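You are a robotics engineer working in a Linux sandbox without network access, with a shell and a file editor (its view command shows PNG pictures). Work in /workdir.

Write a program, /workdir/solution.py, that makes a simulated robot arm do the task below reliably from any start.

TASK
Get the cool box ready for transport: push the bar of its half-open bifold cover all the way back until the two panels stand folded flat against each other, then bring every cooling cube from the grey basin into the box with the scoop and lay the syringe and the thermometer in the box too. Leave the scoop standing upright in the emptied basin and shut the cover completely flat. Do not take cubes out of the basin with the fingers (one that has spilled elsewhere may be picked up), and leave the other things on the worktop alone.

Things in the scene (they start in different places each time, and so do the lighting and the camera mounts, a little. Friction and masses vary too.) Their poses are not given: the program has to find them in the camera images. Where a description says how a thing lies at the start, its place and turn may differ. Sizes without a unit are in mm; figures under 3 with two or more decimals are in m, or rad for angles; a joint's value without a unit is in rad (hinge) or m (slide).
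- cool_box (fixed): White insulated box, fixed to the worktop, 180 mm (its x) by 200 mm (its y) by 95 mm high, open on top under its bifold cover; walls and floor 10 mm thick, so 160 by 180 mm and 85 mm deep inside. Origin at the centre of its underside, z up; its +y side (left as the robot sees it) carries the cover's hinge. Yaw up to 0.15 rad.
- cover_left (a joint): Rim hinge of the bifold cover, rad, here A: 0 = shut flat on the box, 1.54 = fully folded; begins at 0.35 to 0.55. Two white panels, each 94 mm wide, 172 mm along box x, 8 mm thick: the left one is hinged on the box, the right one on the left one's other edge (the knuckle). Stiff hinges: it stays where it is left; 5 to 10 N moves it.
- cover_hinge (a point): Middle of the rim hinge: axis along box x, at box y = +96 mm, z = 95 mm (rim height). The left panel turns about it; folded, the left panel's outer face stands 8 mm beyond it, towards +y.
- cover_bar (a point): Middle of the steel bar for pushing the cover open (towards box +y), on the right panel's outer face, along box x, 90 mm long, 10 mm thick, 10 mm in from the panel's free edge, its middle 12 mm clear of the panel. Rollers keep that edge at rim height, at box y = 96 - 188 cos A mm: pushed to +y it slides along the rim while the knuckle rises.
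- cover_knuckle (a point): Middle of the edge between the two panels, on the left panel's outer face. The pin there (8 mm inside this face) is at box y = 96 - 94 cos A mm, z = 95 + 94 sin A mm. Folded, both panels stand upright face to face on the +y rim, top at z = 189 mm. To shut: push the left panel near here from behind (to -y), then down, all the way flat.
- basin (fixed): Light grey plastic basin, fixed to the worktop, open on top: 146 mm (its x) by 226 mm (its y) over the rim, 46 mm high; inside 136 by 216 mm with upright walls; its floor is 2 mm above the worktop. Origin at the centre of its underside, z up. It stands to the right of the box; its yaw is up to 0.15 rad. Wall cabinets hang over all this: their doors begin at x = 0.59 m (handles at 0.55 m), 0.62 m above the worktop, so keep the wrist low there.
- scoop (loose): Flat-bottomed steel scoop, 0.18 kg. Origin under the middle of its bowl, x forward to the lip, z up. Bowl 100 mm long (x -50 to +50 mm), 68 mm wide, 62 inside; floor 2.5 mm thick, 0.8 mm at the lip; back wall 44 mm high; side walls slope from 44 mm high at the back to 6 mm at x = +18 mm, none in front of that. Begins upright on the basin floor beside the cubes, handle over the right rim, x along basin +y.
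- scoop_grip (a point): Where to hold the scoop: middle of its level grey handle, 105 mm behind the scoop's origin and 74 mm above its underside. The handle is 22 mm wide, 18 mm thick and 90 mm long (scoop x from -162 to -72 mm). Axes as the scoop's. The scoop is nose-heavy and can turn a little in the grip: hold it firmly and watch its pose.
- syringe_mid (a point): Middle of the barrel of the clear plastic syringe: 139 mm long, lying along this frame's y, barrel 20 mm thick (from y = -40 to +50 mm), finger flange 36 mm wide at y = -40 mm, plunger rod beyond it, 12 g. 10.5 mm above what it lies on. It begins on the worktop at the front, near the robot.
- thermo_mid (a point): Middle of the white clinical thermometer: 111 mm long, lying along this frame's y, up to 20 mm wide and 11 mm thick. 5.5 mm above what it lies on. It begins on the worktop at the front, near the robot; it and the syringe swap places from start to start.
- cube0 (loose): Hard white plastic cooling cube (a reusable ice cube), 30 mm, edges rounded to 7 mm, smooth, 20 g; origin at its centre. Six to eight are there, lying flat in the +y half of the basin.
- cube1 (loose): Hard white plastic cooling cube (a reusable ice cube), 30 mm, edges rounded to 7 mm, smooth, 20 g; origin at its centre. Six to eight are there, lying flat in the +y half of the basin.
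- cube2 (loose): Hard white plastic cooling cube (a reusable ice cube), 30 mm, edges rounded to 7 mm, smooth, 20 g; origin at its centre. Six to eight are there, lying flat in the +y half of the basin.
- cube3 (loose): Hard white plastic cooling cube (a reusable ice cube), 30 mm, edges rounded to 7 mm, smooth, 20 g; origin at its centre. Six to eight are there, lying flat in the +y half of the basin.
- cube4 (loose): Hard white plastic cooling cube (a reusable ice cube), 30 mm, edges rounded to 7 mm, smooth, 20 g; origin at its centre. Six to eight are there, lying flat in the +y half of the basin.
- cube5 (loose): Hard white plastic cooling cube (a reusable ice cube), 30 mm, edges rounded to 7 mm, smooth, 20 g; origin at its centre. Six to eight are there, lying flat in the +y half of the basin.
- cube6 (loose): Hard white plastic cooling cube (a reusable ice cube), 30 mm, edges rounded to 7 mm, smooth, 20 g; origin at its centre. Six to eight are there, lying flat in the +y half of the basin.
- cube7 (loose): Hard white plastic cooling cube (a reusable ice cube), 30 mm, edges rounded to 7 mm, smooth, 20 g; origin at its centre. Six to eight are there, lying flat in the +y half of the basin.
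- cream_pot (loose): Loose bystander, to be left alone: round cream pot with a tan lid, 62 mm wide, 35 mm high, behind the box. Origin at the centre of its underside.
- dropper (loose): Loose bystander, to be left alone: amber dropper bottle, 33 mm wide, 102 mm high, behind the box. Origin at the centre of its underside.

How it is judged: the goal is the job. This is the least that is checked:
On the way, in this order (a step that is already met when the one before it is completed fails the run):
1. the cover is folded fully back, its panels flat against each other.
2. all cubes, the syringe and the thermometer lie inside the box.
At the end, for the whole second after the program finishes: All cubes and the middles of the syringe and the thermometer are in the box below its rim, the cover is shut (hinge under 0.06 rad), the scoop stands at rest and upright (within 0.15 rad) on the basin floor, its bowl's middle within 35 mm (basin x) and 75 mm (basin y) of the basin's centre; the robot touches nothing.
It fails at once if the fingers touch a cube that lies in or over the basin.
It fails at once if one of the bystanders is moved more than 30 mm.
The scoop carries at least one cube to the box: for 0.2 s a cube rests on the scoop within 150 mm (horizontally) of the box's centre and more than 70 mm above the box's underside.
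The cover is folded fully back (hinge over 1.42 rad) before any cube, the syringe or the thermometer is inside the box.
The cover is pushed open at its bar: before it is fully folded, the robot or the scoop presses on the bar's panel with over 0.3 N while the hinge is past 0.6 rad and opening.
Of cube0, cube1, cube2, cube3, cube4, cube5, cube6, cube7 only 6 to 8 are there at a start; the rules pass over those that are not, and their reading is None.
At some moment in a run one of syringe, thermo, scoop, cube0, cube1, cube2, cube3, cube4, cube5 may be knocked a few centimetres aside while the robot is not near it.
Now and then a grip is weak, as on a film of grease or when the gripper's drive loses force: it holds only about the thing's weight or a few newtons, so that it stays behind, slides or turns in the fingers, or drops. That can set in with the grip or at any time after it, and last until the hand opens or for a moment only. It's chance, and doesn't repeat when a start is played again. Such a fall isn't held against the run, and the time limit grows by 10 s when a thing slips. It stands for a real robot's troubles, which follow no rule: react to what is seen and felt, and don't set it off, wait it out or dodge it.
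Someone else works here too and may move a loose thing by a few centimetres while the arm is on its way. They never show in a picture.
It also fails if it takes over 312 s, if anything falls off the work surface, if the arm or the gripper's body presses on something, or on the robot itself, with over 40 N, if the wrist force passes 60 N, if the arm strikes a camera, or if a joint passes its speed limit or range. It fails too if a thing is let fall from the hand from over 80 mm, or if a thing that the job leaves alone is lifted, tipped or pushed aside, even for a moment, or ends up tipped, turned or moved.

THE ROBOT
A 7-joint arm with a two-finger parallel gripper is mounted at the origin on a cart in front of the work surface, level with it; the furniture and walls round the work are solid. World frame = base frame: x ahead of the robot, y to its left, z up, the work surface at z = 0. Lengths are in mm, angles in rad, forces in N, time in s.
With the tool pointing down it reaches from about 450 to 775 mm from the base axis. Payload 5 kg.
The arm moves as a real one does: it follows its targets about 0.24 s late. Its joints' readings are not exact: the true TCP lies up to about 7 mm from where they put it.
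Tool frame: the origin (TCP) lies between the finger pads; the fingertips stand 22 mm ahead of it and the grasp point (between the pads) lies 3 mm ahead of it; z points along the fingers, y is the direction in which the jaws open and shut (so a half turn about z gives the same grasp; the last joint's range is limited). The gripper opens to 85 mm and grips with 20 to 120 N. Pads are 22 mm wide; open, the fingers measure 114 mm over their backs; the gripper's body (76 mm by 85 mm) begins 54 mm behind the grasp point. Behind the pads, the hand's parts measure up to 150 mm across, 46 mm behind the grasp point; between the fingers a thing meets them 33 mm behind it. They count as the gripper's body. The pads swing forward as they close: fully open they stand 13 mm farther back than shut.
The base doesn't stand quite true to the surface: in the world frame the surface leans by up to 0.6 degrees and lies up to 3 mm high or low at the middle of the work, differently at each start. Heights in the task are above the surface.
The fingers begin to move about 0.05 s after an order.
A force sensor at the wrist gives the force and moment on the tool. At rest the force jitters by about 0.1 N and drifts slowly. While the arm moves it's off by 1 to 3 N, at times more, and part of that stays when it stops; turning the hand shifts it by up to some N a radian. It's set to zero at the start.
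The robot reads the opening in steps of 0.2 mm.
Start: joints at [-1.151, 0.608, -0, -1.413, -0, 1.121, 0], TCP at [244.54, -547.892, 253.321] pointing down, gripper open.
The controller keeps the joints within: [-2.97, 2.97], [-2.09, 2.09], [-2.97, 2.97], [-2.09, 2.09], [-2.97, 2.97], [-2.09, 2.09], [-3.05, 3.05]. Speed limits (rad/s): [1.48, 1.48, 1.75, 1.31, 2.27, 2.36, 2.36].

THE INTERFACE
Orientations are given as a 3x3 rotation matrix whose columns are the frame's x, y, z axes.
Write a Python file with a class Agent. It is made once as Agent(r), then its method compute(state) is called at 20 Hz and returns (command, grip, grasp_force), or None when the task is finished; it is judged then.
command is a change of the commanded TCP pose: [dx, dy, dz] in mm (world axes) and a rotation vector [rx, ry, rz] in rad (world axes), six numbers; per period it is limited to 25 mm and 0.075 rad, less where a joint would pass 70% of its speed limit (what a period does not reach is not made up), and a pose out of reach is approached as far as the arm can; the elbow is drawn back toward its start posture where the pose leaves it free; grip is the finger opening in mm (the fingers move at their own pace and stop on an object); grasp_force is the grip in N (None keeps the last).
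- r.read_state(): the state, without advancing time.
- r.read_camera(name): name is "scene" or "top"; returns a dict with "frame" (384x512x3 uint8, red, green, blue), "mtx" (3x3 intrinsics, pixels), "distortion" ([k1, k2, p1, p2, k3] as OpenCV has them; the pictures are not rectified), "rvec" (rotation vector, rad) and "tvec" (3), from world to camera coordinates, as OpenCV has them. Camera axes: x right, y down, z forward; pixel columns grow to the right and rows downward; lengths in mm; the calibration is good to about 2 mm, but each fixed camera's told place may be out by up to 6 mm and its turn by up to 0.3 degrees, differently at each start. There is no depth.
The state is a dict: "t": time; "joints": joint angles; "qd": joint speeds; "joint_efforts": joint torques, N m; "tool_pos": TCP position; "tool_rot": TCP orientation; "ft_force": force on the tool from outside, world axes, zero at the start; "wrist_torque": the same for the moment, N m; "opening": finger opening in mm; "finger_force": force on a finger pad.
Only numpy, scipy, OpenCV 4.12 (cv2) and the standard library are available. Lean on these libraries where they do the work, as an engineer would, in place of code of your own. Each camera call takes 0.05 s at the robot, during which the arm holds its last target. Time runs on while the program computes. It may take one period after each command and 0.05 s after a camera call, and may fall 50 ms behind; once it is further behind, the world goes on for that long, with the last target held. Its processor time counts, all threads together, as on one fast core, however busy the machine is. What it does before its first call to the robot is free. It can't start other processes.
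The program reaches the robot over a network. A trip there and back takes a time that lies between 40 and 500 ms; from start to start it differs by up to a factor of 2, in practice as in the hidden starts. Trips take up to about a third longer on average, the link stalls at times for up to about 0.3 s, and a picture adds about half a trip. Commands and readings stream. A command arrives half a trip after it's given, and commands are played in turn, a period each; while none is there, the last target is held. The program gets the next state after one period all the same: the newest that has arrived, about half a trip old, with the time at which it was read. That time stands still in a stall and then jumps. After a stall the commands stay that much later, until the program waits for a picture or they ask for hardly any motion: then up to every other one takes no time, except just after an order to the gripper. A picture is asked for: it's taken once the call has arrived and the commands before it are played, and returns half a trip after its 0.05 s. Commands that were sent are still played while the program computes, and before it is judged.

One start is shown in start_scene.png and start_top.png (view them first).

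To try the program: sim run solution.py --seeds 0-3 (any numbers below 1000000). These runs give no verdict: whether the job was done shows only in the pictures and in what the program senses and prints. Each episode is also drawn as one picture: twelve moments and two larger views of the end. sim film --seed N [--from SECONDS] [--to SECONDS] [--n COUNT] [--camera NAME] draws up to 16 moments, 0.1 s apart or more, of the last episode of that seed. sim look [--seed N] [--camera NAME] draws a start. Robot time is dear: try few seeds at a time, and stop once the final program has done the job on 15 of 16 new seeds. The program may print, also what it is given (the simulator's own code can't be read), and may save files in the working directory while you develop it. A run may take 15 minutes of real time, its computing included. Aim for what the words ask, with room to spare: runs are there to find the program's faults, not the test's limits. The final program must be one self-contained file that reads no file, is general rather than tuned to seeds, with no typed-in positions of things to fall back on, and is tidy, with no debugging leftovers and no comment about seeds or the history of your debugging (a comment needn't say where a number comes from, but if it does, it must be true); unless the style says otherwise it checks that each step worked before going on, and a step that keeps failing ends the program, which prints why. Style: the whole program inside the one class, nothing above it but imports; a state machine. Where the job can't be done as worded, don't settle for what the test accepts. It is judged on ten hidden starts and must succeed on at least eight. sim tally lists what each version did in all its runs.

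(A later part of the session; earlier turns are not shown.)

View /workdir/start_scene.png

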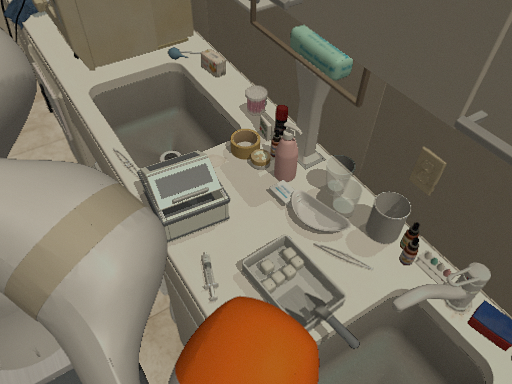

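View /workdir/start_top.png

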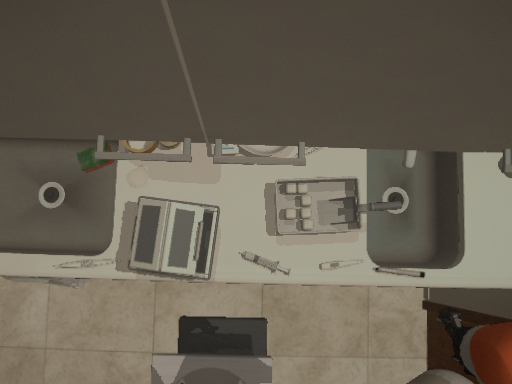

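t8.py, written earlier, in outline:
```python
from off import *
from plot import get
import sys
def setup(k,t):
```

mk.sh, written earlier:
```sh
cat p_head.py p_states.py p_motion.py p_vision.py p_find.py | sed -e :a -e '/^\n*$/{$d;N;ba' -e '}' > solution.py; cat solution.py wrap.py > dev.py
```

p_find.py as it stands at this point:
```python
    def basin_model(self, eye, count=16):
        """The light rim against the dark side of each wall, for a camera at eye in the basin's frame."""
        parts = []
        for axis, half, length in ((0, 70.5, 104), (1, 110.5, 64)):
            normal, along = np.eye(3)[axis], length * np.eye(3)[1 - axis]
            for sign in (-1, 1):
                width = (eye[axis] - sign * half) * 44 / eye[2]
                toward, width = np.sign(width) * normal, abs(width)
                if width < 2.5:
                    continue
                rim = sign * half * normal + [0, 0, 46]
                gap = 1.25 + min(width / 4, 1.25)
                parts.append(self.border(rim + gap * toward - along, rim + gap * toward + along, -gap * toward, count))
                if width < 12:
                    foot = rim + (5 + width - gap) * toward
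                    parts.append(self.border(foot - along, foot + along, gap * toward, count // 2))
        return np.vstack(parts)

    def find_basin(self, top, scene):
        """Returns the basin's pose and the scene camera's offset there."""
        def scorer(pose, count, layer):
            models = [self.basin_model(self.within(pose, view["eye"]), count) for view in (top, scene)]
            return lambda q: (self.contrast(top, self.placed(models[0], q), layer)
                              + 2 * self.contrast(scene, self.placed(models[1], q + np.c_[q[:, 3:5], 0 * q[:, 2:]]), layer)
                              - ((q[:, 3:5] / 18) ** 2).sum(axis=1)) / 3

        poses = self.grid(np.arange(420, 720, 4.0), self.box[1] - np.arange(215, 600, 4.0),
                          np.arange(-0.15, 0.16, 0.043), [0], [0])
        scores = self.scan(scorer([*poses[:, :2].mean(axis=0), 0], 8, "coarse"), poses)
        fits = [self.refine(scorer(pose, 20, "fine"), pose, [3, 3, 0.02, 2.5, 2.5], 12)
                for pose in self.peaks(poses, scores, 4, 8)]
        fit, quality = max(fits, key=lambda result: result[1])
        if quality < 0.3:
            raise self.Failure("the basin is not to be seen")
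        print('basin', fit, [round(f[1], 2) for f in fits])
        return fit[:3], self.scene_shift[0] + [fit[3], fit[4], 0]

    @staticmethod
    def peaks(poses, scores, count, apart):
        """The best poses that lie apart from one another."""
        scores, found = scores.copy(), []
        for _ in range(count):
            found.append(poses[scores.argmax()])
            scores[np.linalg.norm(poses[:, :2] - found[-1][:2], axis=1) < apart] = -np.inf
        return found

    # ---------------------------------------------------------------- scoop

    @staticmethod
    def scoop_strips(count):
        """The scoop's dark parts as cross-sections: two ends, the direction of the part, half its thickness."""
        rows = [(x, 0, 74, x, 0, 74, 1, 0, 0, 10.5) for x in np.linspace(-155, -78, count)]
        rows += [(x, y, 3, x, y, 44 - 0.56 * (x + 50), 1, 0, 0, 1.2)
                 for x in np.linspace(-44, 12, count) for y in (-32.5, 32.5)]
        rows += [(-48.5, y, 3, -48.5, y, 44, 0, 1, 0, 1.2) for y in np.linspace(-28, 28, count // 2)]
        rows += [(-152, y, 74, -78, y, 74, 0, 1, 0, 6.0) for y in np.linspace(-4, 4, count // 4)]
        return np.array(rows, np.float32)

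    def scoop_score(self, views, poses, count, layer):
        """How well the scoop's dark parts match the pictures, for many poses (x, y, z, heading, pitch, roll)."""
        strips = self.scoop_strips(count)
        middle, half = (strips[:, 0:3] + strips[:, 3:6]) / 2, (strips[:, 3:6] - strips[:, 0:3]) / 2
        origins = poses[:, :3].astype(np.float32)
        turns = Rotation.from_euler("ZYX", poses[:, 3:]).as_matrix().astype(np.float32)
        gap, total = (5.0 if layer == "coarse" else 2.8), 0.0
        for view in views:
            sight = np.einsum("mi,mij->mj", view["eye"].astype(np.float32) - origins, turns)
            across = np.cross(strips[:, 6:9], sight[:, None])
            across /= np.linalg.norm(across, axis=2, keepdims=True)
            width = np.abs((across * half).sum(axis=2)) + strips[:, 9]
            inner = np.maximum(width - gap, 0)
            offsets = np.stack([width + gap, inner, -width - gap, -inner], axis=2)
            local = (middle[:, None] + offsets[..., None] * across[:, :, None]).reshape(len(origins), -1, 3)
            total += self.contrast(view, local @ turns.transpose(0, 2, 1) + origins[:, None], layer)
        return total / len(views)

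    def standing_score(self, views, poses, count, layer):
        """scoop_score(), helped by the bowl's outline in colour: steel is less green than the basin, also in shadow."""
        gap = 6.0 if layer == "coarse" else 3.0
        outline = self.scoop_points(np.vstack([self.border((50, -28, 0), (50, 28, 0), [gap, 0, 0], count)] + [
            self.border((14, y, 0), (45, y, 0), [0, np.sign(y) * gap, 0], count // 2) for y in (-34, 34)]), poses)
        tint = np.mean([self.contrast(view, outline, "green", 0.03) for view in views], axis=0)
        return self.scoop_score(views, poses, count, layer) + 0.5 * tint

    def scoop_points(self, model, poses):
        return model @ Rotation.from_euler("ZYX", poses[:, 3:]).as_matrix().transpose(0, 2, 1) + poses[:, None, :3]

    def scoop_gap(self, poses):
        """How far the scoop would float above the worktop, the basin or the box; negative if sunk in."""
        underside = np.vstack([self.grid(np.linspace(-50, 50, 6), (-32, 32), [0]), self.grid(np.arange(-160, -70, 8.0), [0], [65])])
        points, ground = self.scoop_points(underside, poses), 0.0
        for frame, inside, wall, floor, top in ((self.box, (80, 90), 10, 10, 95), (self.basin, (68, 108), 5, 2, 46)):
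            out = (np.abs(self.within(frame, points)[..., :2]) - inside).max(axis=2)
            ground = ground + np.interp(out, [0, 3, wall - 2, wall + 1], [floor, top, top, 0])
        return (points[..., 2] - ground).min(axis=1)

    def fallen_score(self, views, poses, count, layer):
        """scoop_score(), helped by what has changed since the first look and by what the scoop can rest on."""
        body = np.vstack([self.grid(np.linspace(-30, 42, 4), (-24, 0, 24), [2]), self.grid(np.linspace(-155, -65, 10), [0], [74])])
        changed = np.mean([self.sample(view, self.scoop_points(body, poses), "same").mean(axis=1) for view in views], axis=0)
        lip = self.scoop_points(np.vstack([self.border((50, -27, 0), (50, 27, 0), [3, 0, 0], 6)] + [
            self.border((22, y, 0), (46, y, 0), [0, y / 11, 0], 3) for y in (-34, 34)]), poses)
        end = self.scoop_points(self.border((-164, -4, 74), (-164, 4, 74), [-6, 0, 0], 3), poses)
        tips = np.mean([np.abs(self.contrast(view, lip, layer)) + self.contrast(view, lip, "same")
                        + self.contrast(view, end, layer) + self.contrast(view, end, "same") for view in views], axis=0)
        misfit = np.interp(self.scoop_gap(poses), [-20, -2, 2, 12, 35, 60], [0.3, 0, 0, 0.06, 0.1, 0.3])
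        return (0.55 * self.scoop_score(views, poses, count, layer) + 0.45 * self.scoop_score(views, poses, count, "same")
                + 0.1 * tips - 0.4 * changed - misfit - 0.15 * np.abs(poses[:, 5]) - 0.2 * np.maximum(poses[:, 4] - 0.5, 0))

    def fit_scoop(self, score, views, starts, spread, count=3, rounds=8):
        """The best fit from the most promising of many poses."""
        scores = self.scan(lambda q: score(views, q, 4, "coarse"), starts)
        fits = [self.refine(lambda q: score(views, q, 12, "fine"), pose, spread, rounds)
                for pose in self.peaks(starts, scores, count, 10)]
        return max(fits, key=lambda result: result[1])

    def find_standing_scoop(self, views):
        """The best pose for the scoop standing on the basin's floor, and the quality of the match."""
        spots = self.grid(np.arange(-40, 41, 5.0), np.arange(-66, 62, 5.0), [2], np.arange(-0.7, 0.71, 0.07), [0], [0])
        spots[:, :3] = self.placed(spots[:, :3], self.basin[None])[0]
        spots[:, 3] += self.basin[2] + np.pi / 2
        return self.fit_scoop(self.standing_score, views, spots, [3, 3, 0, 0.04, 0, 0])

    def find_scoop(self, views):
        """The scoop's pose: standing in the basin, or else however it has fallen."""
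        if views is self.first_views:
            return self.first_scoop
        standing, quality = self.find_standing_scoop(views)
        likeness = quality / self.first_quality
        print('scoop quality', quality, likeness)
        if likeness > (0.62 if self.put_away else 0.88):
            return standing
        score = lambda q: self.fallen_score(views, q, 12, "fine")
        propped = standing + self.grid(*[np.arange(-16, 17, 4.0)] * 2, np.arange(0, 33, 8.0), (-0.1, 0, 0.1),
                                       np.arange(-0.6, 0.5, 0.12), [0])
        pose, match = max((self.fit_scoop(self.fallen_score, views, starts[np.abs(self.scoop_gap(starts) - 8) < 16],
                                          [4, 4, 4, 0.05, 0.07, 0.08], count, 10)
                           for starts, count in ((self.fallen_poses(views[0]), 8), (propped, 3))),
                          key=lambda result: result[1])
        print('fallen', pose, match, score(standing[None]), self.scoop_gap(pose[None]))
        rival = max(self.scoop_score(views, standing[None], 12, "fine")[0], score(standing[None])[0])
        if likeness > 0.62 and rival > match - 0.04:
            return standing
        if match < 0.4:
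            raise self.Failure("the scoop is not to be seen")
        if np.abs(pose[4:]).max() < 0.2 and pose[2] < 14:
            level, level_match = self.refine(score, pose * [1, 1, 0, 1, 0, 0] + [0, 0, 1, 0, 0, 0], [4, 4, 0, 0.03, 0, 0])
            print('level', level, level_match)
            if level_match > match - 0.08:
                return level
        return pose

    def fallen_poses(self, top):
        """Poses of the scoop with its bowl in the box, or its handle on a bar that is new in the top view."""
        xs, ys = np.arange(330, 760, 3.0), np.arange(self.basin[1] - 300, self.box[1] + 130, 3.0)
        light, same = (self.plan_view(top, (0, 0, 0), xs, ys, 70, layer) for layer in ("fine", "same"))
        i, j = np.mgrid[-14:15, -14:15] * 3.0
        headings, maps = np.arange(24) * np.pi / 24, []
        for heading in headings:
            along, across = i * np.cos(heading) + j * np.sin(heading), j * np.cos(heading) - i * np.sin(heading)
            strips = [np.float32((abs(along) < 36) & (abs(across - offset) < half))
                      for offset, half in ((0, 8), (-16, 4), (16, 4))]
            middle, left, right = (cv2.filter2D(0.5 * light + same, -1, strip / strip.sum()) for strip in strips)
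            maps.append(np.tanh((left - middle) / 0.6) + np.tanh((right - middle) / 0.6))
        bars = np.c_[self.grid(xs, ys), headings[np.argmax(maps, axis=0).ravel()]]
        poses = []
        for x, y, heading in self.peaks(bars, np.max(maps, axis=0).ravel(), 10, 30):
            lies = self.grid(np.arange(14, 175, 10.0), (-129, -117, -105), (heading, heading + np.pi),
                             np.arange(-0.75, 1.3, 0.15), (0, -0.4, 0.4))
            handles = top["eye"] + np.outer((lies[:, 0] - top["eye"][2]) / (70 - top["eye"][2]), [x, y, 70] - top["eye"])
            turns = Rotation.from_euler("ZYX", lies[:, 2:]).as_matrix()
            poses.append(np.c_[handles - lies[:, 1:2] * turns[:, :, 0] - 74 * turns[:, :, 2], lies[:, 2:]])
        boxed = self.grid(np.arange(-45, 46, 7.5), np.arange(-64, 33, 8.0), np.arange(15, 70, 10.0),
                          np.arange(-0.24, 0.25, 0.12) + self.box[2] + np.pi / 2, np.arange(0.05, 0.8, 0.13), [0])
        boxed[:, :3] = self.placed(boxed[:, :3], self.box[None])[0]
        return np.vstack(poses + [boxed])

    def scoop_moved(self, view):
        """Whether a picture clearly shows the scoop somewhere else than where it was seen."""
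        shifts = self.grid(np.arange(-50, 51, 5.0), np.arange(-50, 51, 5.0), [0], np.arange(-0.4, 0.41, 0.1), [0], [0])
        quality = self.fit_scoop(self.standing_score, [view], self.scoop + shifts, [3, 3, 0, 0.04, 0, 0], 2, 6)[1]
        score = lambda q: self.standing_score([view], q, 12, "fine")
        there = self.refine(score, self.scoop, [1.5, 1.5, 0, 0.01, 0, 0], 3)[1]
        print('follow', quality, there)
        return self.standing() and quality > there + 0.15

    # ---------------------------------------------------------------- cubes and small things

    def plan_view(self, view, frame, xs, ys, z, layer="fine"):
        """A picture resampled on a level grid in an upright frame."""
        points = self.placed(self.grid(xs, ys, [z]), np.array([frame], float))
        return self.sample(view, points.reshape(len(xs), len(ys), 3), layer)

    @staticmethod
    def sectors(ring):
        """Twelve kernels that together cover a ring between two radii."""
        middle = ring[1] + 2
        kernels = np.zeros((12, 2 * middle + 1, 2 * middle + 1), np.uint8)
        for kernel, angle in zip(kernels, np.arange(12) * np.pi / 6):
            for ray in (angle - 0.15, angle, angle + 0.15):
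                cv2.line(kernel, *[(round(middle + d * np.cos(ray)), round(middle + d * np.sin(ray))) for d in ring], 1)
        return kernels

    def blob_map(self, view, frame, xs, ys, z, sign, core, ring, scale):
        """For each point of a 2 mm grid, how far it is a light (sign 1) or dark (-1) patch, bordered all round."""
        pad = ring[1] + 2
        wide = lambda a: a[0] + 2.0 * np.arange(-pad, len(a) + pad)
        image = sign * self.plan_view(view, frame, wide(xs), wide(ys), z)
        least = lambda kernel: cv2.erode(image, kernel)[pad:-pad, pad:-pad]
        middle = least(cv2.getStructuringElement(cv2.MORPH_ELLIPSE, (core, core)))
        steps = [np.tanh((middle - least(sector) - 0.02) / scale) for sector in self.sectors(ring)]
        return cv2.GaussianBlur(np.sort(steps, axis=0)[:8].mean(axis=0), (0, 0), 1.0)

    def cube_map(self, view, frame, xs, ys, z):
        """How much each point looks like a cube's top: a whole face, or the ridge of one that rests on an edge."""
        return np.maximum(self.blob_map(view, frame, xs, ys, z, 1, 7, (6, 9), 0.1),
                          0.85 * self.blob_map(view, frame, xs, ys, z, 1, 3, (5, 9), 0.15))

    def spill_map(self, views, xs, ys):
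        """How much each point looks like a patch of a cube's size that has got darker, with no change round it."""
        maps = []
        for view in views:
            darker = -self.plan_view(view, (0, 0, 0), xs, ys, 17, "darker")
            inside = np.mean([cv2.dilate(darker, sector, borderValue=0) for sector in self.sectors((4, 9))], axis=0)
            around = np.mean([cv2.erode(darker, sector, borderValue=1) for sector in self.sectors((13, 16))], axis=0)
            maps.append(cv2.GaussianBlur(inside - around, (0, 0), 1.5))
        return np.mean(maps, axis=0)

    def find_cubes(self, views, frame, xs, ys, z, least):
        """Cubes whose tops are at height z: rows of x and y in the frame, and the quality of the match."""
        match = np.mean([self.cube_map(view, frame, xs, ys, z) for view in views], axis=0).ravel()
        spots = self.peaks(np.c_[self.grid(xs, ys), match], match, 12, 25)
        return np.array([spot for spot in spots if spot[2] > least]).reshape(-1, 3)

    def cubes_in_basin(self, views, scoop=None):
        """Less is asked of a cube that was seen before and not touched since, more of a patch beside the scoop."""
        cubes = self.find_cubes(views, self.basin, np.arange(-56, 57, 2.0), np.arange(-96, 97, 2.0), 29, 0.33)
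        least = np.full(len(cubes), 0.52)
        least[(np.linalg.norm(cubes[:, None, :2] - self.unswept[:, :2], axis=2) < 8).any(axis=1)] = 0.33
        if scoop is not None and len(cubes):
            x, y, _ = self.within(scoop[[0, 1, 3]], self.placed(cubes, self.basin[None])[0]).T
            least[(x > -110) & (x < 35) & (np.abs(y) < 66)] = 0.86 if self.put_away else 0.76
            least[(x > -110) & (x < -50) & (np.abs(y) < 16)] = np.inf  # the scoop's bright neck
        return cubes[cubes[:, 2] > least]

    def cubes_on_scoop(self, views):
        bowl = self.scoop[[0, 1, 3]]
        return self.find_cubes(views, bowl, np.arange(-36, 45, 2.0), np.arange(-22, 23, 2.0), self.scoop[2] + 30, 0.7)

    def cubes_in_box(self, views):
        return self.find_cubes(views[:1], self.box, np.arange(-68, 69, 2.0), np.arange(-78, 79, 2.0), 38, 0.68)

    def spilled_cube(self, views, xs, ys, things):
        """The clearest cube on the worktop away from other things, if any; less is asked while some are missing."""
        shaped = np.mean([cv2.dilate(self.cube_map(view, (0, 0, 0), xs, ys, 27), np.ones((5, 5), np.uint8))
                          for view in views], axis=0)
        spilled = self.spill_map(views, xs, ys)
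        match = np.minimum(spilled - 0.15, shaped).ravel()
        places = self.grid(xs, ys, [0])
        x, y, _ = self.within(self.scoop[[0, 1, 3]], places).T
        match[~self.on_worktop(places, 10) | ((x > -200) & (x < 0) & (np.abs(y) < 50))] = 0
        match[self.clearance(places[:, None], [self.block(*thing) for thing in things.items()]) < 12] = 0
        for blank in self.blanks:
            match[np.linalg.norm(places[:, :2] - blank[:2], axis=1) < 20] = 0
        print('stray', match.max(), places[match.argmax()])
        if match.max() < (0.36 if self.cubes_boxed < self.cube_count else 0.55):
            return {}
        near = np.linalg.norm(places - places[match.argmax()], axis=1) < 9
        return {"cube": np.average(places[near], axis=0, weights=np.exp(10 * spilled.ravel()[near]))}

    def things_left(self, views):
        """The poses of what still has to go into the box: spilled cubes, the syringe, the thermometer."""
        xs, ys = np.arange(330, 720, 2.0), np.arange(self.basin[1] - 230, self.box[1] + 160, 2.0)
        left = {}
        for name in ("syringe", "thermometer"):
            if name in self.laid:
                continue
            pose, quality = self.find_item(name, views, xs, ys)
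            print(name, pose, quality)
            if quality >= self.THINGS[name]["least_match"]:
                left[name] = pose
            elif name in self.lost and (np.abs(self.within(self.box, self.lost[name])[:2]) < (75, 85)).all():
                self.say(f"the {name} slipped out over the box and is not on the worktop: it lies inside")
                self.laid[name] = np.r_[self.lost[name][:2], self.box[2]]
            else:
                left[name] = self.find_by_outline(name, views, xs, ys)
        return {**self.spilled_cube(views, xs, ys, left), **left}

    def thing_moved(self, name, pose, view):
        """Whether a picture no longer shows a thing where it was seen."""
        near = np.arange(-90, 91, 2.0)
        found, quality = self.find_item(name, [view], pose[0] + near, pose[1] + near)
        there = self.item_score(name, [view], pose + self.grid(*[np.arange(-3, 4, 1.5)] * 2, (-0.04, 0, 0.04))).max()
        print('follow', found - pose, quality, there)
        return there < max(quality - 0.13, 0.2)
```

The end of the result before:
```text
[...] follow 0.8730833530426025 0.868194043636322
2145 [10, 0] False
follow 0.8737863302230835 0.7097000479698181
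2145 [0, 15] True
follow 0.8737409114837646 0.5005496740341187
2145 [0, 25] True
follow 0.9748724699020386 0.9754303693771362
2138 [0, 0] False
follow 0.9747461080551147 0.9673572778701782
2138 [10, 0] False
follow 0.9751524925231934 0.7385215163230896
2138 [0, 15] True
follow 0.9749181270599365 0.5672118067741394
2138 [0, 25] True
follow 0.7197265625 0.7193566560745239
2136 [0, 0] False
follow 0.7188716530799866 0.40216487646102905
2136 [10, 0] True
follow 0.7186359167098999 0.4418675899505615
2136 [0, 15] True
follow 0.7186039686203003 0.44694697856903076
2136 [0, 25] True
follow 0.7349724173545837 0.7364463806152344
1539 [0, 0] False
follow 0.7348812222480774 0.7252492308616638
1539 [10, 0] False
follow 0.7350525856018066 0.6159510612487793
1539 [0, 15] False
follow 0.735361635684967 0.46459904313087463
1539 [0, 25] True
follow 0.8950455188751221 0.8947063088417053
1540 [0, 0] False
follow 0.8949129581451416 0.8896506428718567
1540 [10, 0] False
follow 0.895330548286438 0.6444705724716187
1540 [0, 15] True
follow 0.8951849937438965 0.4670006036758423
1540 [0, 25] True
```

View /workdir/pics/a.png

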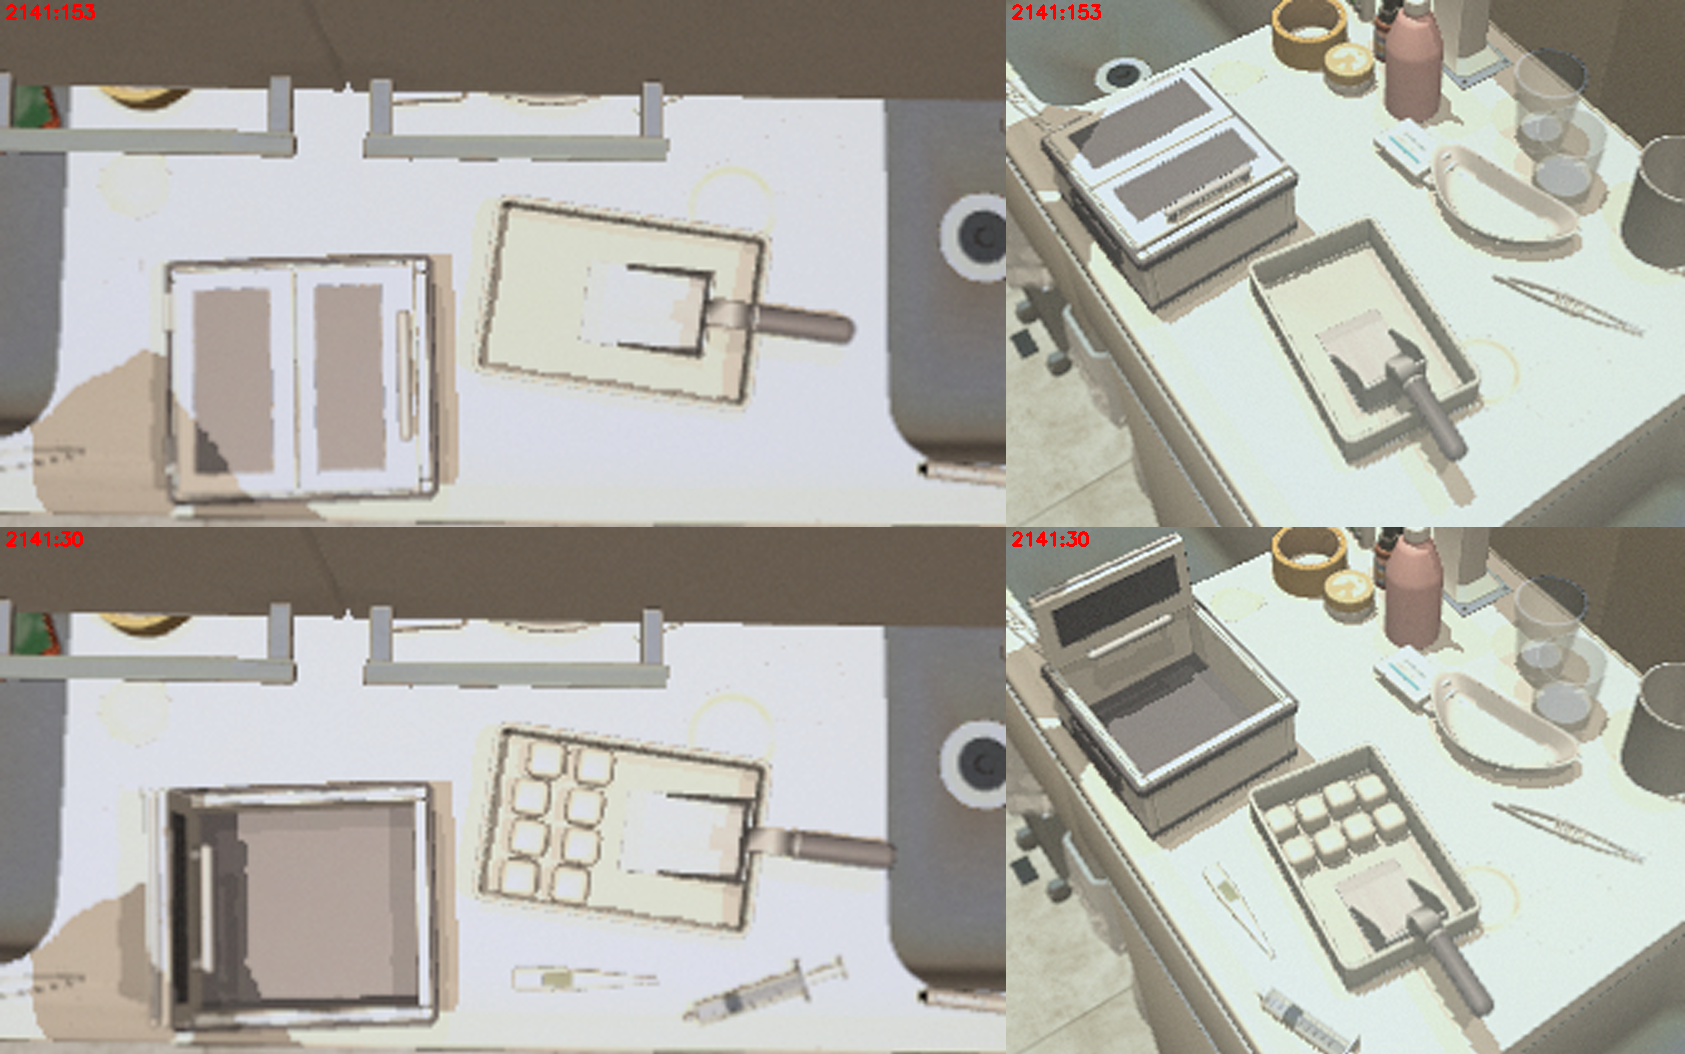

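```bash
cd /workdir && export OMP_NUM_THREADS=1; sed -i 's/quality > there + 0.15/quality > there + 0.08/' p_find.py; sh mk.sh; grep -h stray r2.txt r3.txt; cat > t26.py <<'E'
from t8 import *
for k,T in (('1761',(135,168,196)),('1756',(169,197)),('1968',(81,185)),('1967',(145,178)),('1971',(125,157)),('2141',(101,152))):
  for t in T:
    a,V=setup(k,t-.5); a.scoop=a.find_standing_scoop(V)[0]; a.cube_count=8
    xs, ys = np.arange(330, 720, 2.0), np.arange(a.basin[1] - 230, a.box[1] + 160, 2.0)
    print(k,t,end=' ')
    for i in range(2):
        r=a.spilled_cube(V,xs,ys,{})
        if not r: break
        a.blanks.append(r['cube'])
E
python3 t26.py
```

```bash
cd /workdir && sim run dev.py --seeds 20,21,24,25 > r5.txt 2>&1; cut -c1-200 r5.txt | grep -v 'cover score\|balance'
```

```text
    stray 0.25110927 [670.   -71.52]
    stray 0.25035182 [678.   146.48]
    stray 0.24958383 [670.   -71.52]
    stray 0.39489233 [678.   -89.67]
    stray 0.48914748 [404.   192.33]
    stray 0.40008554 [678.   -89.67]
    stray 0.0 [370.   218.29   0.  ]
    stray 0.20713389 [ 426.   -139.71    0.  ]
    stray 0.0 [370.   218.29   0.  ]
    stray 0.36572206 [ 412.   -161.71    0.  ]
    stray 0.0 [370.   218.29   0.  ]
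    stray 0.33268276 [402.  204.3   0. ]
    stray 0.01010412 [ 654.  -327.7    0. ]
    stray 0.3424344 [406.  208.3   0. ]
    stray 0.6476455 [574.     2.64   0.  ]
    stray 0.64248717 [ 466.   -127.36    0.  ]
1761 135 stray 0.5639091 [640.   -61.67   0.  ]
stray 0.5033556 [610.     8.33   0.  ]
1761 168 stray 0.56112593 [640.   -61.67   0.  ]
stray 0.5064566 [612.     8.33   0.  ]
1761 196 stray 0.56308603 [640.   -61.67   0.  ]
stray 0.5093919 [612.     8.33   0.  ]
1756 169 stray 0.0 [370.   218.48   0.  ]
1756 197 stray 0.0 [370.   218.48   0.  ]
1968 81 stray 0.3216428 [418.   237.61   0.  ]
1968 185 stray 0.31535134 [418.   237.61   0.  ]
1967 145 stray 0.33268276 [402.  204.3   0. ]
1967 178 stray 0.01010412 [ 654.  -327.7    0. ]
1971 125 stray 0.6476455 [574.     2.64   0.  ]
stray 0.64026225 [ 466.   -127.36    0.  ]
1971 157 stray 0.64248717 [ 466.   -127.36    0.  ]
stray 0.6280277 [404.     4.64   0.  ]
2141 101 stray 0.33486235 [350.    52.62   0.  ]
2141 152 stray 0.35395226 [354.    58.62   0.  ]
```

```text
seed 20: ran (186.24 s, 2.68 s of it while the program computed)
  peaks (forces smoothed over 0.04 s; joint_speed as a share of its limit): {'wrist_N': 27.5, 'joint_speed': 0.5}; upsets: ['syringe was moved 26 mm at 1.8 s']
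  printed:
    log 228201_2529
       0.0 s  survey
       0.7 s  feel_box
      15.2 s  open_cover
      23.7 s  feel_inside
    bias [5.23 3.55 3.25] box [528.79 153.62   0.01]
      32.1 s  assess
    basin [ 524.92 -207.29    0.06   -0.21    1.45] [0.4, 0.37, 0.21, 0.26]
    cover 1.54 scoop [ 19.72 -51.     2.  ] [1.61 0.   0.  ] cubes [[48.0, 74.0, 0.92], [16.0, 74.0, 0.91], [-18.0, 68.0, 0.9], [50.0, 32.0, 0.88], [14.0, 30.0, 0.85], [-18.0, 26.0, 0.84]] False
      34.4 s  take_scoop
    scoop grasp [-95.  74.   0.  80.] 21.05531699550707
    follow 0.730536699295044 0.729496955871582
    grip 20.244000000000003 116.66722655296326 0.14376867817844427 [-0.2  -0.02 -1.8  -0.14 -0.02 -0.  ]
      44.2 s  load
    floor 2.1523847647775938 sag 0.00462080874396423
    lane -2.5 1.0 end 110.66378081949266
      63.5 s  pour
      70.4 s  review_basin
    cubes [[48.0, 74.0, 0.91], [50.0, 32.0, 0.88]]
      71.4 s  load
    side -0.48721781418095844
    floor 6.416406282970371 sag 0.0539700082415506
    lane 32.5 4.0 end 108.00756916355375
      92.6 s  pour
      99.5 s  review_basin
    cubes []
     100.5 s  park_scoop
    floor 1.8823461661142176 sag 0.055444321037686095
     108.3 s  let_go
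     109.0 s  assess
    scoop quality 0.7099875211715698 0.9979554320377197
    cover 1.54 scoop [  2.62 -19.88   2.  ] [1.63 0.   0.  ] cubes [] False
    [0.67, 0.51, 0.36, 0.44, 0.41] syringe [ 385.73 -240.63    1.67] 0.6660581231117249
    [0.64, 0.41, 0.4, 0.35, 0.26] thermometer [425.73 -11.76   1.97] 0.6416453123092651
    stray 0.0 [ 350.   -181.29    0.  ]
    in box 6 of 6 [0.99 0.98 0.98 0.98 0.98 0.97] lying {'syringe': array([ 385.73, -240.63,    1.67]), 'thermometer': array([425.73, -11.76,   1.97])}
     112.8 s  pick
    room 13.999999999999993
    [0.69, 0.51, 0.38, 0.53, 0.37] follow [-2.03  3.19 -0.1 ] 0.6930291652679443 0.67472863
    pick syringe [ 385.73 -240.63    1.67] [ 385.35 -236.65   -0.  ] [1.67 0.   0.  ] [ 385.35 -236.66   -1.17]
    width 18.316
     129.2 s  lay
    placing room 12.587408755573918 -5.633676256496871
    lay [-6. -6. 37.] [2.18 0.   0.  ] True None 18.316
     141.1 s  assess
    scoop quality 0.7255386114120483 1.0198139781625664
    cover 1.54 scoop [  2.47 -19.88   2.  ] [1.63 0.   0.  ] cubes [] False
    [0.64, 0.42, 0.4, 0.38, 0.34] thermometer [425.76 -11.88   1.97] 0.6425305604934692
    stray 0.0 [382.    36.71   0.  ]
    in box 10 of 6 [0.99 0.98 0.98 0.98 0.98 0.97 0.79 0.77 0.77 0.75] lying {'thermometer': array([425.76, -11.88,   1.97])}
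     143.2 s  pick
    room 13.988164800707949
    [0.67, 0.67, 0.32, 0.33, 0.31] follow [ 0.12  1.31 -0.01] 0.6724845767021179 0.6718522
    pick thermometer [425.76 -11.88   1.97] [424.99 -10.03  -0.  ] [1.97 0.   0.  ] [424.99 -10.02  -2.46]
    width 15.183
     158.0 s  lay
    placing room 20.34070337143227 -10.0
    lay [ -0. -12.  37.] [1.99 0.   0.  ] True None 15.183
     168.9 s  assess
    scoop quality 0.7100869417190552 0.9980951771352892
    cover 1.54 scoop [  2.68 -20.01   2.  ] [1.63 0.   0.  ] cubes [] False
    stray 0.0 [428.   226.71   0.  ]
    in box 11 of 6 [0.99 0.98 0.98 0.98 0.97 0.89 0.77 0.76 0.75 0.75 0.75] lying {}
     171.0 s  shut_cover
    shut [528.56 184.24 101.8 ]
     182.0 s  assess
    scoop quality 0.7188881635665894 1.01046613703163
    cover 0.02 scoop [  2.59 -19.77   2.  ] [1.63 0.   0.  ] cubes [] False
     184.1 s  the box is packed and shut
seed 21: ran (214.8 s, 2.96 s of it while the program computed)
  peaks (forces smoothed over 0.04 s; joint_speed as a share of its limit): {'wrist_N': 28.2, 'joint_speed': 0.57}; upsets: ['thermo knocked at 37.5 s']
  printed:
    log 228201_2526
       0.0 s  survey
       0.5 s  feel_box
      10.7 s  open_cover
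      18.6 s  feel_inside
    bias [-2.89 -9.31  5.31] box [526.92  18.86  -0.12]
      25.1 s  assess
    basin [ 560.71 -264.75    0.14   -0.11   -1.51] [0.79, 0.81, 0.44, 0.79]
    cover 1.54 scoop [ -2.98 -48.24   2.  ] [1.73 0.   0.  ] cubes [[50.0, 76.0, 0.97], [-16.0, 78.0, 0.94], [18.0, 76.0, 0.93], [52.0, 36.0, 0.91], [-16.0, 40.0, 0.91], [16.0, 40.0, 0.88], [-50.0, 78
      27.4 s  take_scoop
    scoop grasp [-95.  74.   0.  80.] 18.000327766034218
    follow 0.9771853685379028 0.9766995906829834
    grip 20.244000000000003 117.21961855888367 0.10361328068492073 [ 0.07 -0.02 -1.06 -0.1  -0.03 -0.  ]
      36.7 s  load
    floor 3.452465590443296 sag 0.01763795959656627
    lane 0.0 4.0 end 111.25376073890583
      53.9 s  pour
      60.5 s  review_basin
    cubes [[52.0, 76.0, 0.97], [52.0, 36.0, 0.91], [-50.0, 78.0, 0.76]]
      61.2 s  load
    side -0.27573681831148633
    floor 5.9490422742115925 sag 0.06217227063321093
    lane 32.5 4.0 end 107.88357567158835
      80.3 s  pour
      87.4 s  review_basin
    cubes [[-50.0, 78.0, 0.76]]
      88.2 s  load
    floor 2.3792662724546005 sag 0.06912412797948729
    lane -32.5 4.0 end 108.87226340661502
     105.2 s  pour
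     111.8 s  review_basin
    cubes []
     112.5 s  park_scoop
    floor 1.3193159510627055 sag 0.0661294413081293
     119.6 s  let_go
     120.2 s  assess
    scoop quality 0.9810395240783691 1.061031422019975
    cover 1.54 scoop [  1.25 -18.5    2.  ] [1.71 0.   0.  ] cubes [] False
    [0.85, 0.4, 0.45, 0.4, 0.39] syringe [ 411.95 -187.29    1.21] 0.8528786301612854
    [0.56, 0.35, 0.27, 0.25, 0.25] thermometer [ 490.69 -338.      1.8 ] 0.555688738822937
    stray 0.074088156 [ 638.   -216.75    0.  ]
    in box 6 of 7 [0.98 0.98 0.98 0.95 0.94 0.8 ] lying {'syringe': array([ 411.95, -187.29,    1.21]), 'thermometer': array([ 490.69, -338.  ,    1.8 ])}
     123.8 s  pick
    room 11.598221164722517
    [0.88, 0.5, 0.51, 0.53, 0.6] follow [-0.68 -1.9   0.01] 0.8756986856460571 0.8649007
    pick syringe [ 411.95 -187.29    1.21] [ 409.12 -194.77   -0.  ] [1.21 0.   0.  ] [ 409.16 -194.81   -0.23]
    width 18.075
     137.3 s  lay
    placing room 10.419599411010964 0.09025145910435839
    lay [  6. -18.  13.] [3.62 0.   0.  ] False None 18.075
     149.6 s  assess
    scoop quality 0.9978762865066528 1.0792410186193342
    cover 1.54 scoop [  1.24 -18.62   2.  ] [1.71 0.   0.  ] cubes [] False
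    [0.55, 0.34, 0.17, 0.25, 0.21] thermometer [ 490.65 -337.97    1.79] 0.5537559390068054
    stray 0.07451424 [ 638.   -216.75    0.  ]
    in box 6 of 7 [0.98 0.98 0.98 0.95 0.94 0.8 ] lying {'thermometer': array([ 490.65, -337.97,    1.79])}
     152.1 s  pick
    room -1.0580848469346478
     152.1 s  drag
    drag [ 1.79  0.   -0.12  9.    8.  ] 3.1969799956327876 [-30.   0.   0.]
    drag met [ 480.84 -330.99   10.97] [ 480.85 -330.97   11.  ]
     172.5 s  assess
    scoop quality 0.9906692504882812 1.0714463360530984
    cover 1.54 scoop [  1.21 -18.53   2.  ] [1.71 0.   0.  ] cubes [] False
    [0.66, 0.34, 0.24, 0.25, 0.25] thermometer [ 462.31 -338.4     1.8 ] 0.6625842452049255
    stray 0.07507138 [ 638.   -216.75    0.  ]
    in box 6 of 7 [0.98 0.98 0.98 0.95 0.95 0.81] lying {'thermometer': array([ 462.31, -338.4 ,    1.8 ])}
     176.1 s  pick
    room 7.120260179331183
    [0.7, 0.2, 0.14, 0.21, 0.2] follow [ 0.03 -0.52 -0.01] 0.7047490477561951 0.70002145
    pick thermometer [ 462.31 -338.4     1.8 ] [ 459.54 -326.72    2.38] [ 1.8   0.   -0.09] [ 459.5  -326.73    3.53]
    width 16.387999999999998
     188.1 s  lay
    placing room 19.21555578041717 -10.0
    lay [ 6.    0.   39.38] [ 1.85  0.   -0.09] True None 16.387999999999998
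     198.9 s  assess
    scoop quality 0.9934753179550171 1.074481204354976
    cover 1.54 scoop [  1.19 -18.59   2.  ] [1.71 0.   0.  ] cubes [] False
    stray 0.072618596 [ 638.   -216.75    0.  ]
    in box 8 of 7 [0.98 0.98 0.98 0.94 0.93 0.8  0.78 0.75] lying {}
     201.0 s  shut_cover
    shut [530.78  49.25 102.34]
     210.8 s  assess
    scoop quality 0.9959990382194519 1.0772107034579501
    cover 0.02 scoop [  1.24 -18.62   2.  ] [1.71 0.   0.  ] cubes [] False
     212.9 s  the box is packed and shut
seed 24: ran (204.81 s, 2.92 s of it while the program computed)
  peaks (forces smoothed over 0.04 s; joint_speed as a share of its limit): {'wrist_N': 58.9, 'joint_speed': 0.55}; upsets: ['syringe was moved 35 mm at 1.7 s', 'cube0 knocked at 26.7 s']
  printed:
    log 228203_2531
       0.0 s  survey
       0.6 s  feel_box
      11.8 s  open_cover
      20.0 s  feel_inside
    bias [ 8.41 -9.84  4.3 ] box [470.28 117.34   0.  ]
      28.5 s  assess
    basin [ 562.73 -205.85    0.07   -0.72   -0.14] [0.83, 0.47, 0.44, 0.83]
    cover 1.54 scoop [ 16.49 -50.41   2.  ] [1.62 0.   0.  ] cubes [[50.0, 68.0, 0.97], [50.0, 36.0, 0.97], [-50.0, 76.0, 0.91], [-16.0, 78.0, 0.9], [18.0, 32.0, 0.9], [18.0, 70.0, 0.87], [-16.0, 38.0
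      30.8 s  take_scoop
    scoop grasp [-95.  74.   0.  80.] 20.313122153133236
    follow 0.8191016912460327 0.8189674615859985
    grip 20.003 116.95743083953857 0.11734627676334762 [-0.06 -0.02 -1.56 -0.12 -0.01 -0.  ]
      40.4 s  load
    side 0.09203016255479923
    floor 1.661495567189462 sag -0.0003778034313403067
    lane 32.5 4.0 end 108.46404082104169
      61.1 s  pour
      67.9 s  review_basin
    cubes [[-50.0, 76.0, 0.92], [-18.0, 80.0, 0.76], [-18.0, 38.0, 0.58], [-42.0, -24.0, 0.53]]
      68.8 s  load
    floor -0.6180101094699921 sag -0.040274909561113625
      77.6 s  the hand bumped into something during load
      77.6 s  recover
      78.5 s  set_down
      85.2 s  let_go
      85.9 s  assess
    scoop quality 0.8610507249832153 1.1313902330066308
    cover 1.54 scoop [  0.77 -34.1    2.  ] [1.62 0.   0.  ] cubes [[-50.0, 76.0, 0.92], [-46.0, 22.0, 0.8], [-18.0, 80.0, 0.77], [-16.0, 40.0, 0.58]] False
      89.8 s  take_scoop
    scoop grasp [-95.  74.   0.  80.] 11.0
    follow 1.0016846656799316 1.0025707483291626
    grip 20.003 117.04275369644165 0.1278526766550852 [-0.42 -0.3  -1.91 -0.13 -0.01  0.01]
      98.8 s  load
    floor -0.1975147514480966 sag -0.019276128439610404
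    lane -32.5 -3.0 end 110.48758412615634
     118.2 s  pour
     125.1 s  review_basin
    cubes []
     126.0 s  park_scoop
    floor 5.845953464900376 sag 0.014209348198348981
     133.0 s  let_go
     133.7 s  assess
    scoop quality 0.8388859033584595 1.102266440441365
    cover 1.54 scoop [  2.1  -19.43   2.  ] [1.65 0.   0.  ] cubes [] False
    [0.86, 0.44, 0.45, 0.43, 0.36] syringe [ 365.34 -267.66    1.5 ] 0.855712890625
    [0.63, 0.44, 0.42, 0.39, 0.32] thermometer [429.42 -89.2    1.41] 0.6262264251708984
    stray 0.26412225 [354.   206.15   0.  ]
    in box 8 of 7 [0.98 0.96 0.94 0.93 0.91 0.91 0.76 0.76] lying {'syringe': array([ 365.34, -267.66,    1.5 ]), 'thermometer': array([429.42, -89.2 ,   1.41])}
     137.4 s  pick
    room 59.58640992359625
    [0.84, 0.49, 0.48, 0.44, 0.37] follow [-0.71 -0.29  0.02] 0.8385189175605774 0.8292271
    pick syringe [ 365.34 -267.66    1.5 ] [ 365.61 -263.67   -0.  ] [1.5 0.  0. ] [ 365.6  -263.66   -4.55]
    width 18.075
     154.2 s  lay
    placing room 9.658280476934202 -7.5384546284958756
    lay [ 6. -0. 37.] [2.37 0.   0.  ] True [476.26 117.36  41.97] 18.075
     165.5 s  assess
    scoop quality 0.8424748778343201 1.1069822261095994
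    cover 1.54 scoop [  1.87 -18.58   2.  ] [1.65 0.   0.  ] cubes [] False
    [0.63, 0.42, 0.42, 0.39, 0.37] thermometer [429.39 -89.23   1.41] 0.6258347630500793
    stray 0.027766988 [358.   210.15   0.  ]
    in box 7 of 7 [0.98 0.96 0.92 0.91 0.76 0.76 0.73] lying {'thermometer': array([429.39, -89.23,   1.41])}
     167.6 s  pick
    room 12.451321360368809
    [0.68, 0.31, 0.27, 0.26, 0.26] follow [ 0.13  0.1  -0.  ] 0.6798138618469238 0.6797573
    pick thermometer [429.39 -89.23   1.41] [434.48 -57.63  -0.  ] [1.41 0.   0.  ] [434.48 -57.64  -2.43]
    width 17.593
     181.3 s  lay
    placing room 13.673750294886815 -10.0
    lay [-0. 12. 37.] [1.58 0.   0.  ] True [470.26 129.38  61.79] 17.111
     188.9 s  assess
    scoop quality 0.8515171408653259 1.1188634402828486
    cover 1.54 scoop [  1.95 -18.88   2.  ] [1.65 0.   0.  ] cubes [] False
    stray 0.19878688 [354.   206.15   0.  ]
    in box 10 of 7 [0.98 0.98 0.96 0.93 0.91 0.9  0.78 0.76 0.71 0.71] lying {}
     191.1 s  shut_cover
    shut [470.35 147.94 103.67]
     200.6 s  assess
    scoop quality 0.8518937826156616 1.1193583342366056
    cover 0.02 scoop [  2.02 -20.09   2.  ] [1.65 0.   0.  ] cubes [] False
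     202.7 s  the box is packed and shut
seed 25: ran (203.73 s, 3.01 s of it while the program computed)
  peaks (forces smoothed over 0.04 s; joint_speed as a share of its limit): {'wrist_N': 39.38, 'joint_speed': 0.49}
  printed:
    log 228203_2527
       0.0 s  survey
       0.7 s  feel_box
      14.0 s  open_cover
      22.4 s  feel_inside
    bias [8.59 0.22 3.75] box [520.79  89.11  -0.05]
      31.2 s  assess
    basin [ 566.22 -251.33   -0.11   -1.44   -0.61] [0.65, 0.44, 0.44, 0.65]
    cover 1.54 scoop [ -7.5  -53.59   2.  ] [1.43 0.   0.  ] cubes [[18.0, 66.0, 0.98], [-14.0, 30.0, 0.98], [48.0, 68.0, 0.97], [-14.0, 68.0, 0.97], [18.0, 30.0, 0.96], [-48.0, 74.0, 0.96], [-48.0, 3
      33.5 s  take_scoop
    scoop grasp [-95.  74.   0.  80.] 23.36353574274804
    follow 0.9046275615692139 0.9049834609031677
    grip 20.244000000000003 117.16427564620972 0.12778901867145842 [-0.23  0.08 -2.25 -0.13  0.    0.  ]
      43.2 s  load
    floor 0.6241429063819623 sag -0.010556252148959404
    lane 0.0 4.0 end 108.68904530134022
      61.8 s  pour
      68.6 s  review_basin
    cubes [[48.0, 68.0, 0.93], [48.0, 36.0, 0.86], [-46.0, 74.0, 0.71], [-48.0, 38.0, 0.65]]
      69.5 s  load
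    side -0.4522601196191758
    floor 5.125884690815553 sag 0.024303701932210445
    lane -32.5 4.0 end 108.79487957585306
      90.8 s  pour
      97.6 s  review_basin
    cubes [[48.0, 68.0, 0.93], [48.0, 36.0, 0.87]]
      98.5 s  load
    floor 3.843041837791077 sag 0.04596758822512211
    lane 32.5 4.0 end 108.6933768314307
     117.2 s  pour
     124.0 s  review_basin
    cubes []
     124.9 s  park_scoop
    floor 3.0056062571907347 sag 0.05628791447297819
     132.3 s  let_go
     133.0 s  assess
    scoop quality 0.8923988938331604 1.1132843532809833
    cover 1.54 scoop [  1.17 -21.44   2.  ] [1.47 0.   0.  ] cubes [] False
    [0.58, 0.4, 0.41, 0.39, 0.4] syringe [ 405.73 -266.55    1.24] 0.5818986892700195
    [0.55, 0.27, 0.34, 0.35, 0.32] thermometer [ 447.28 -110.94    1.58] 0.5506690740585327
    stray 0.3087045 [ 480.   -391.33    0.  ]
    in box 8 of 8 [0.98 0.98 0.94 0.94 0.9  0.88 0.85 0.71] lying {'syringe': array([ 405.73, -266.55,    1.24]), 'thermometer': array([ 447.28, -110.94,    1.58])}
     136.8 s  pick
    room 25.11457592404777
    [0.66, 0.48, 0.43, 0.4, 0.41] follow [-0.39  1.57  0.04] 0.6641891002655029 0.66123897
    pick syringe [ 405.73 -266.55    1.24] [ 407.02 -262.77   -0.  ] [1.24 0.   0.  ] [ 407.01 -262.79   -0.01]
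    width 18.557000000000002
     151.9 s  lay
    placing room 9.658283531066537 -9.096357990607167
    lay [-18.   0.  37.] [2.32 0.   0.  ] True [502.83  89.97  42.53] 18.557000000000002
     163.2 s  assess
    scoop quality 0.889909565448761 1.11017886944446
    cover 1.54 scoop [  1.15 -21.13   2.  ] [1.47 0.   0.  ] cubes [] False
    [0.54, 0.35, 0.35, 0.29, 0.32] thermometer [ 447.   -110.98    1.57] 0.5417372584342957
    stray 0.31015086 [ 480.   -391.33    0.  ]
    in box 9 of 8 [0.97 0.95 0.9  0.87 0.85 0.72 0.71 0.7  0.69] lying {'thermometer': array([ 447.  , -110.98,    1.57])}
     165.3 s  pick
    room 10.53141594414356
    [0.61, 0.32, 0.22, 0.27, 0.21] follow [ 0.33  2.59 -0.  ] 0.6074566841125488 0.5980503
    pick thermometer [ 447.   -110.98    1.57] [447.06 -98.98  -0.  ] [1.57 0.   0.  ] [447.02 -98.98  -0.84]
    width 17.352
     178.8 s  lay
    placing room 19.882168581841285 -10.0
    lay [-0. -0. 37.] [1.54 0.   0.  ] True [520.8   89.06  58.68] 17.352
     187.1 s  assess
    scoop quality 0.8900063037872314 1.1102995523356267
    cover 1.54 scoop [  1.12 -21.35   2.  ] [1.47 0.   0.  ] cubes [] False
    stray 0.30729532 [ 480.   -391.33    0.  ]
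    in box 9 of 8 [0.96 0.95 0.89 0.87 0.86 0.71 0.7  0.7  0.69] lying {}
     189.2 s  shut_cover
    shut [522.23 119.71 102.69]
     199.6 s  assess
    scoop quality 0.8950702548027039 1.1166169261807368
    cover 0.02 scoop [  1.09 -21.42   2.  ] [1.47 0.   0.  ] cubes [] False
     201.7 s  the box is packed and shut
seed 20 drawn, picture: /workdir/pics/film_36_20.png
seed 21 drawn, picture: /workdir/pics/film_36_21.png
seed 24 drawn, picture: /workdir/pics/film_36_24.png
seed 25 drawn, picture: /workdir/pics/film_36_25.png
4 run
```

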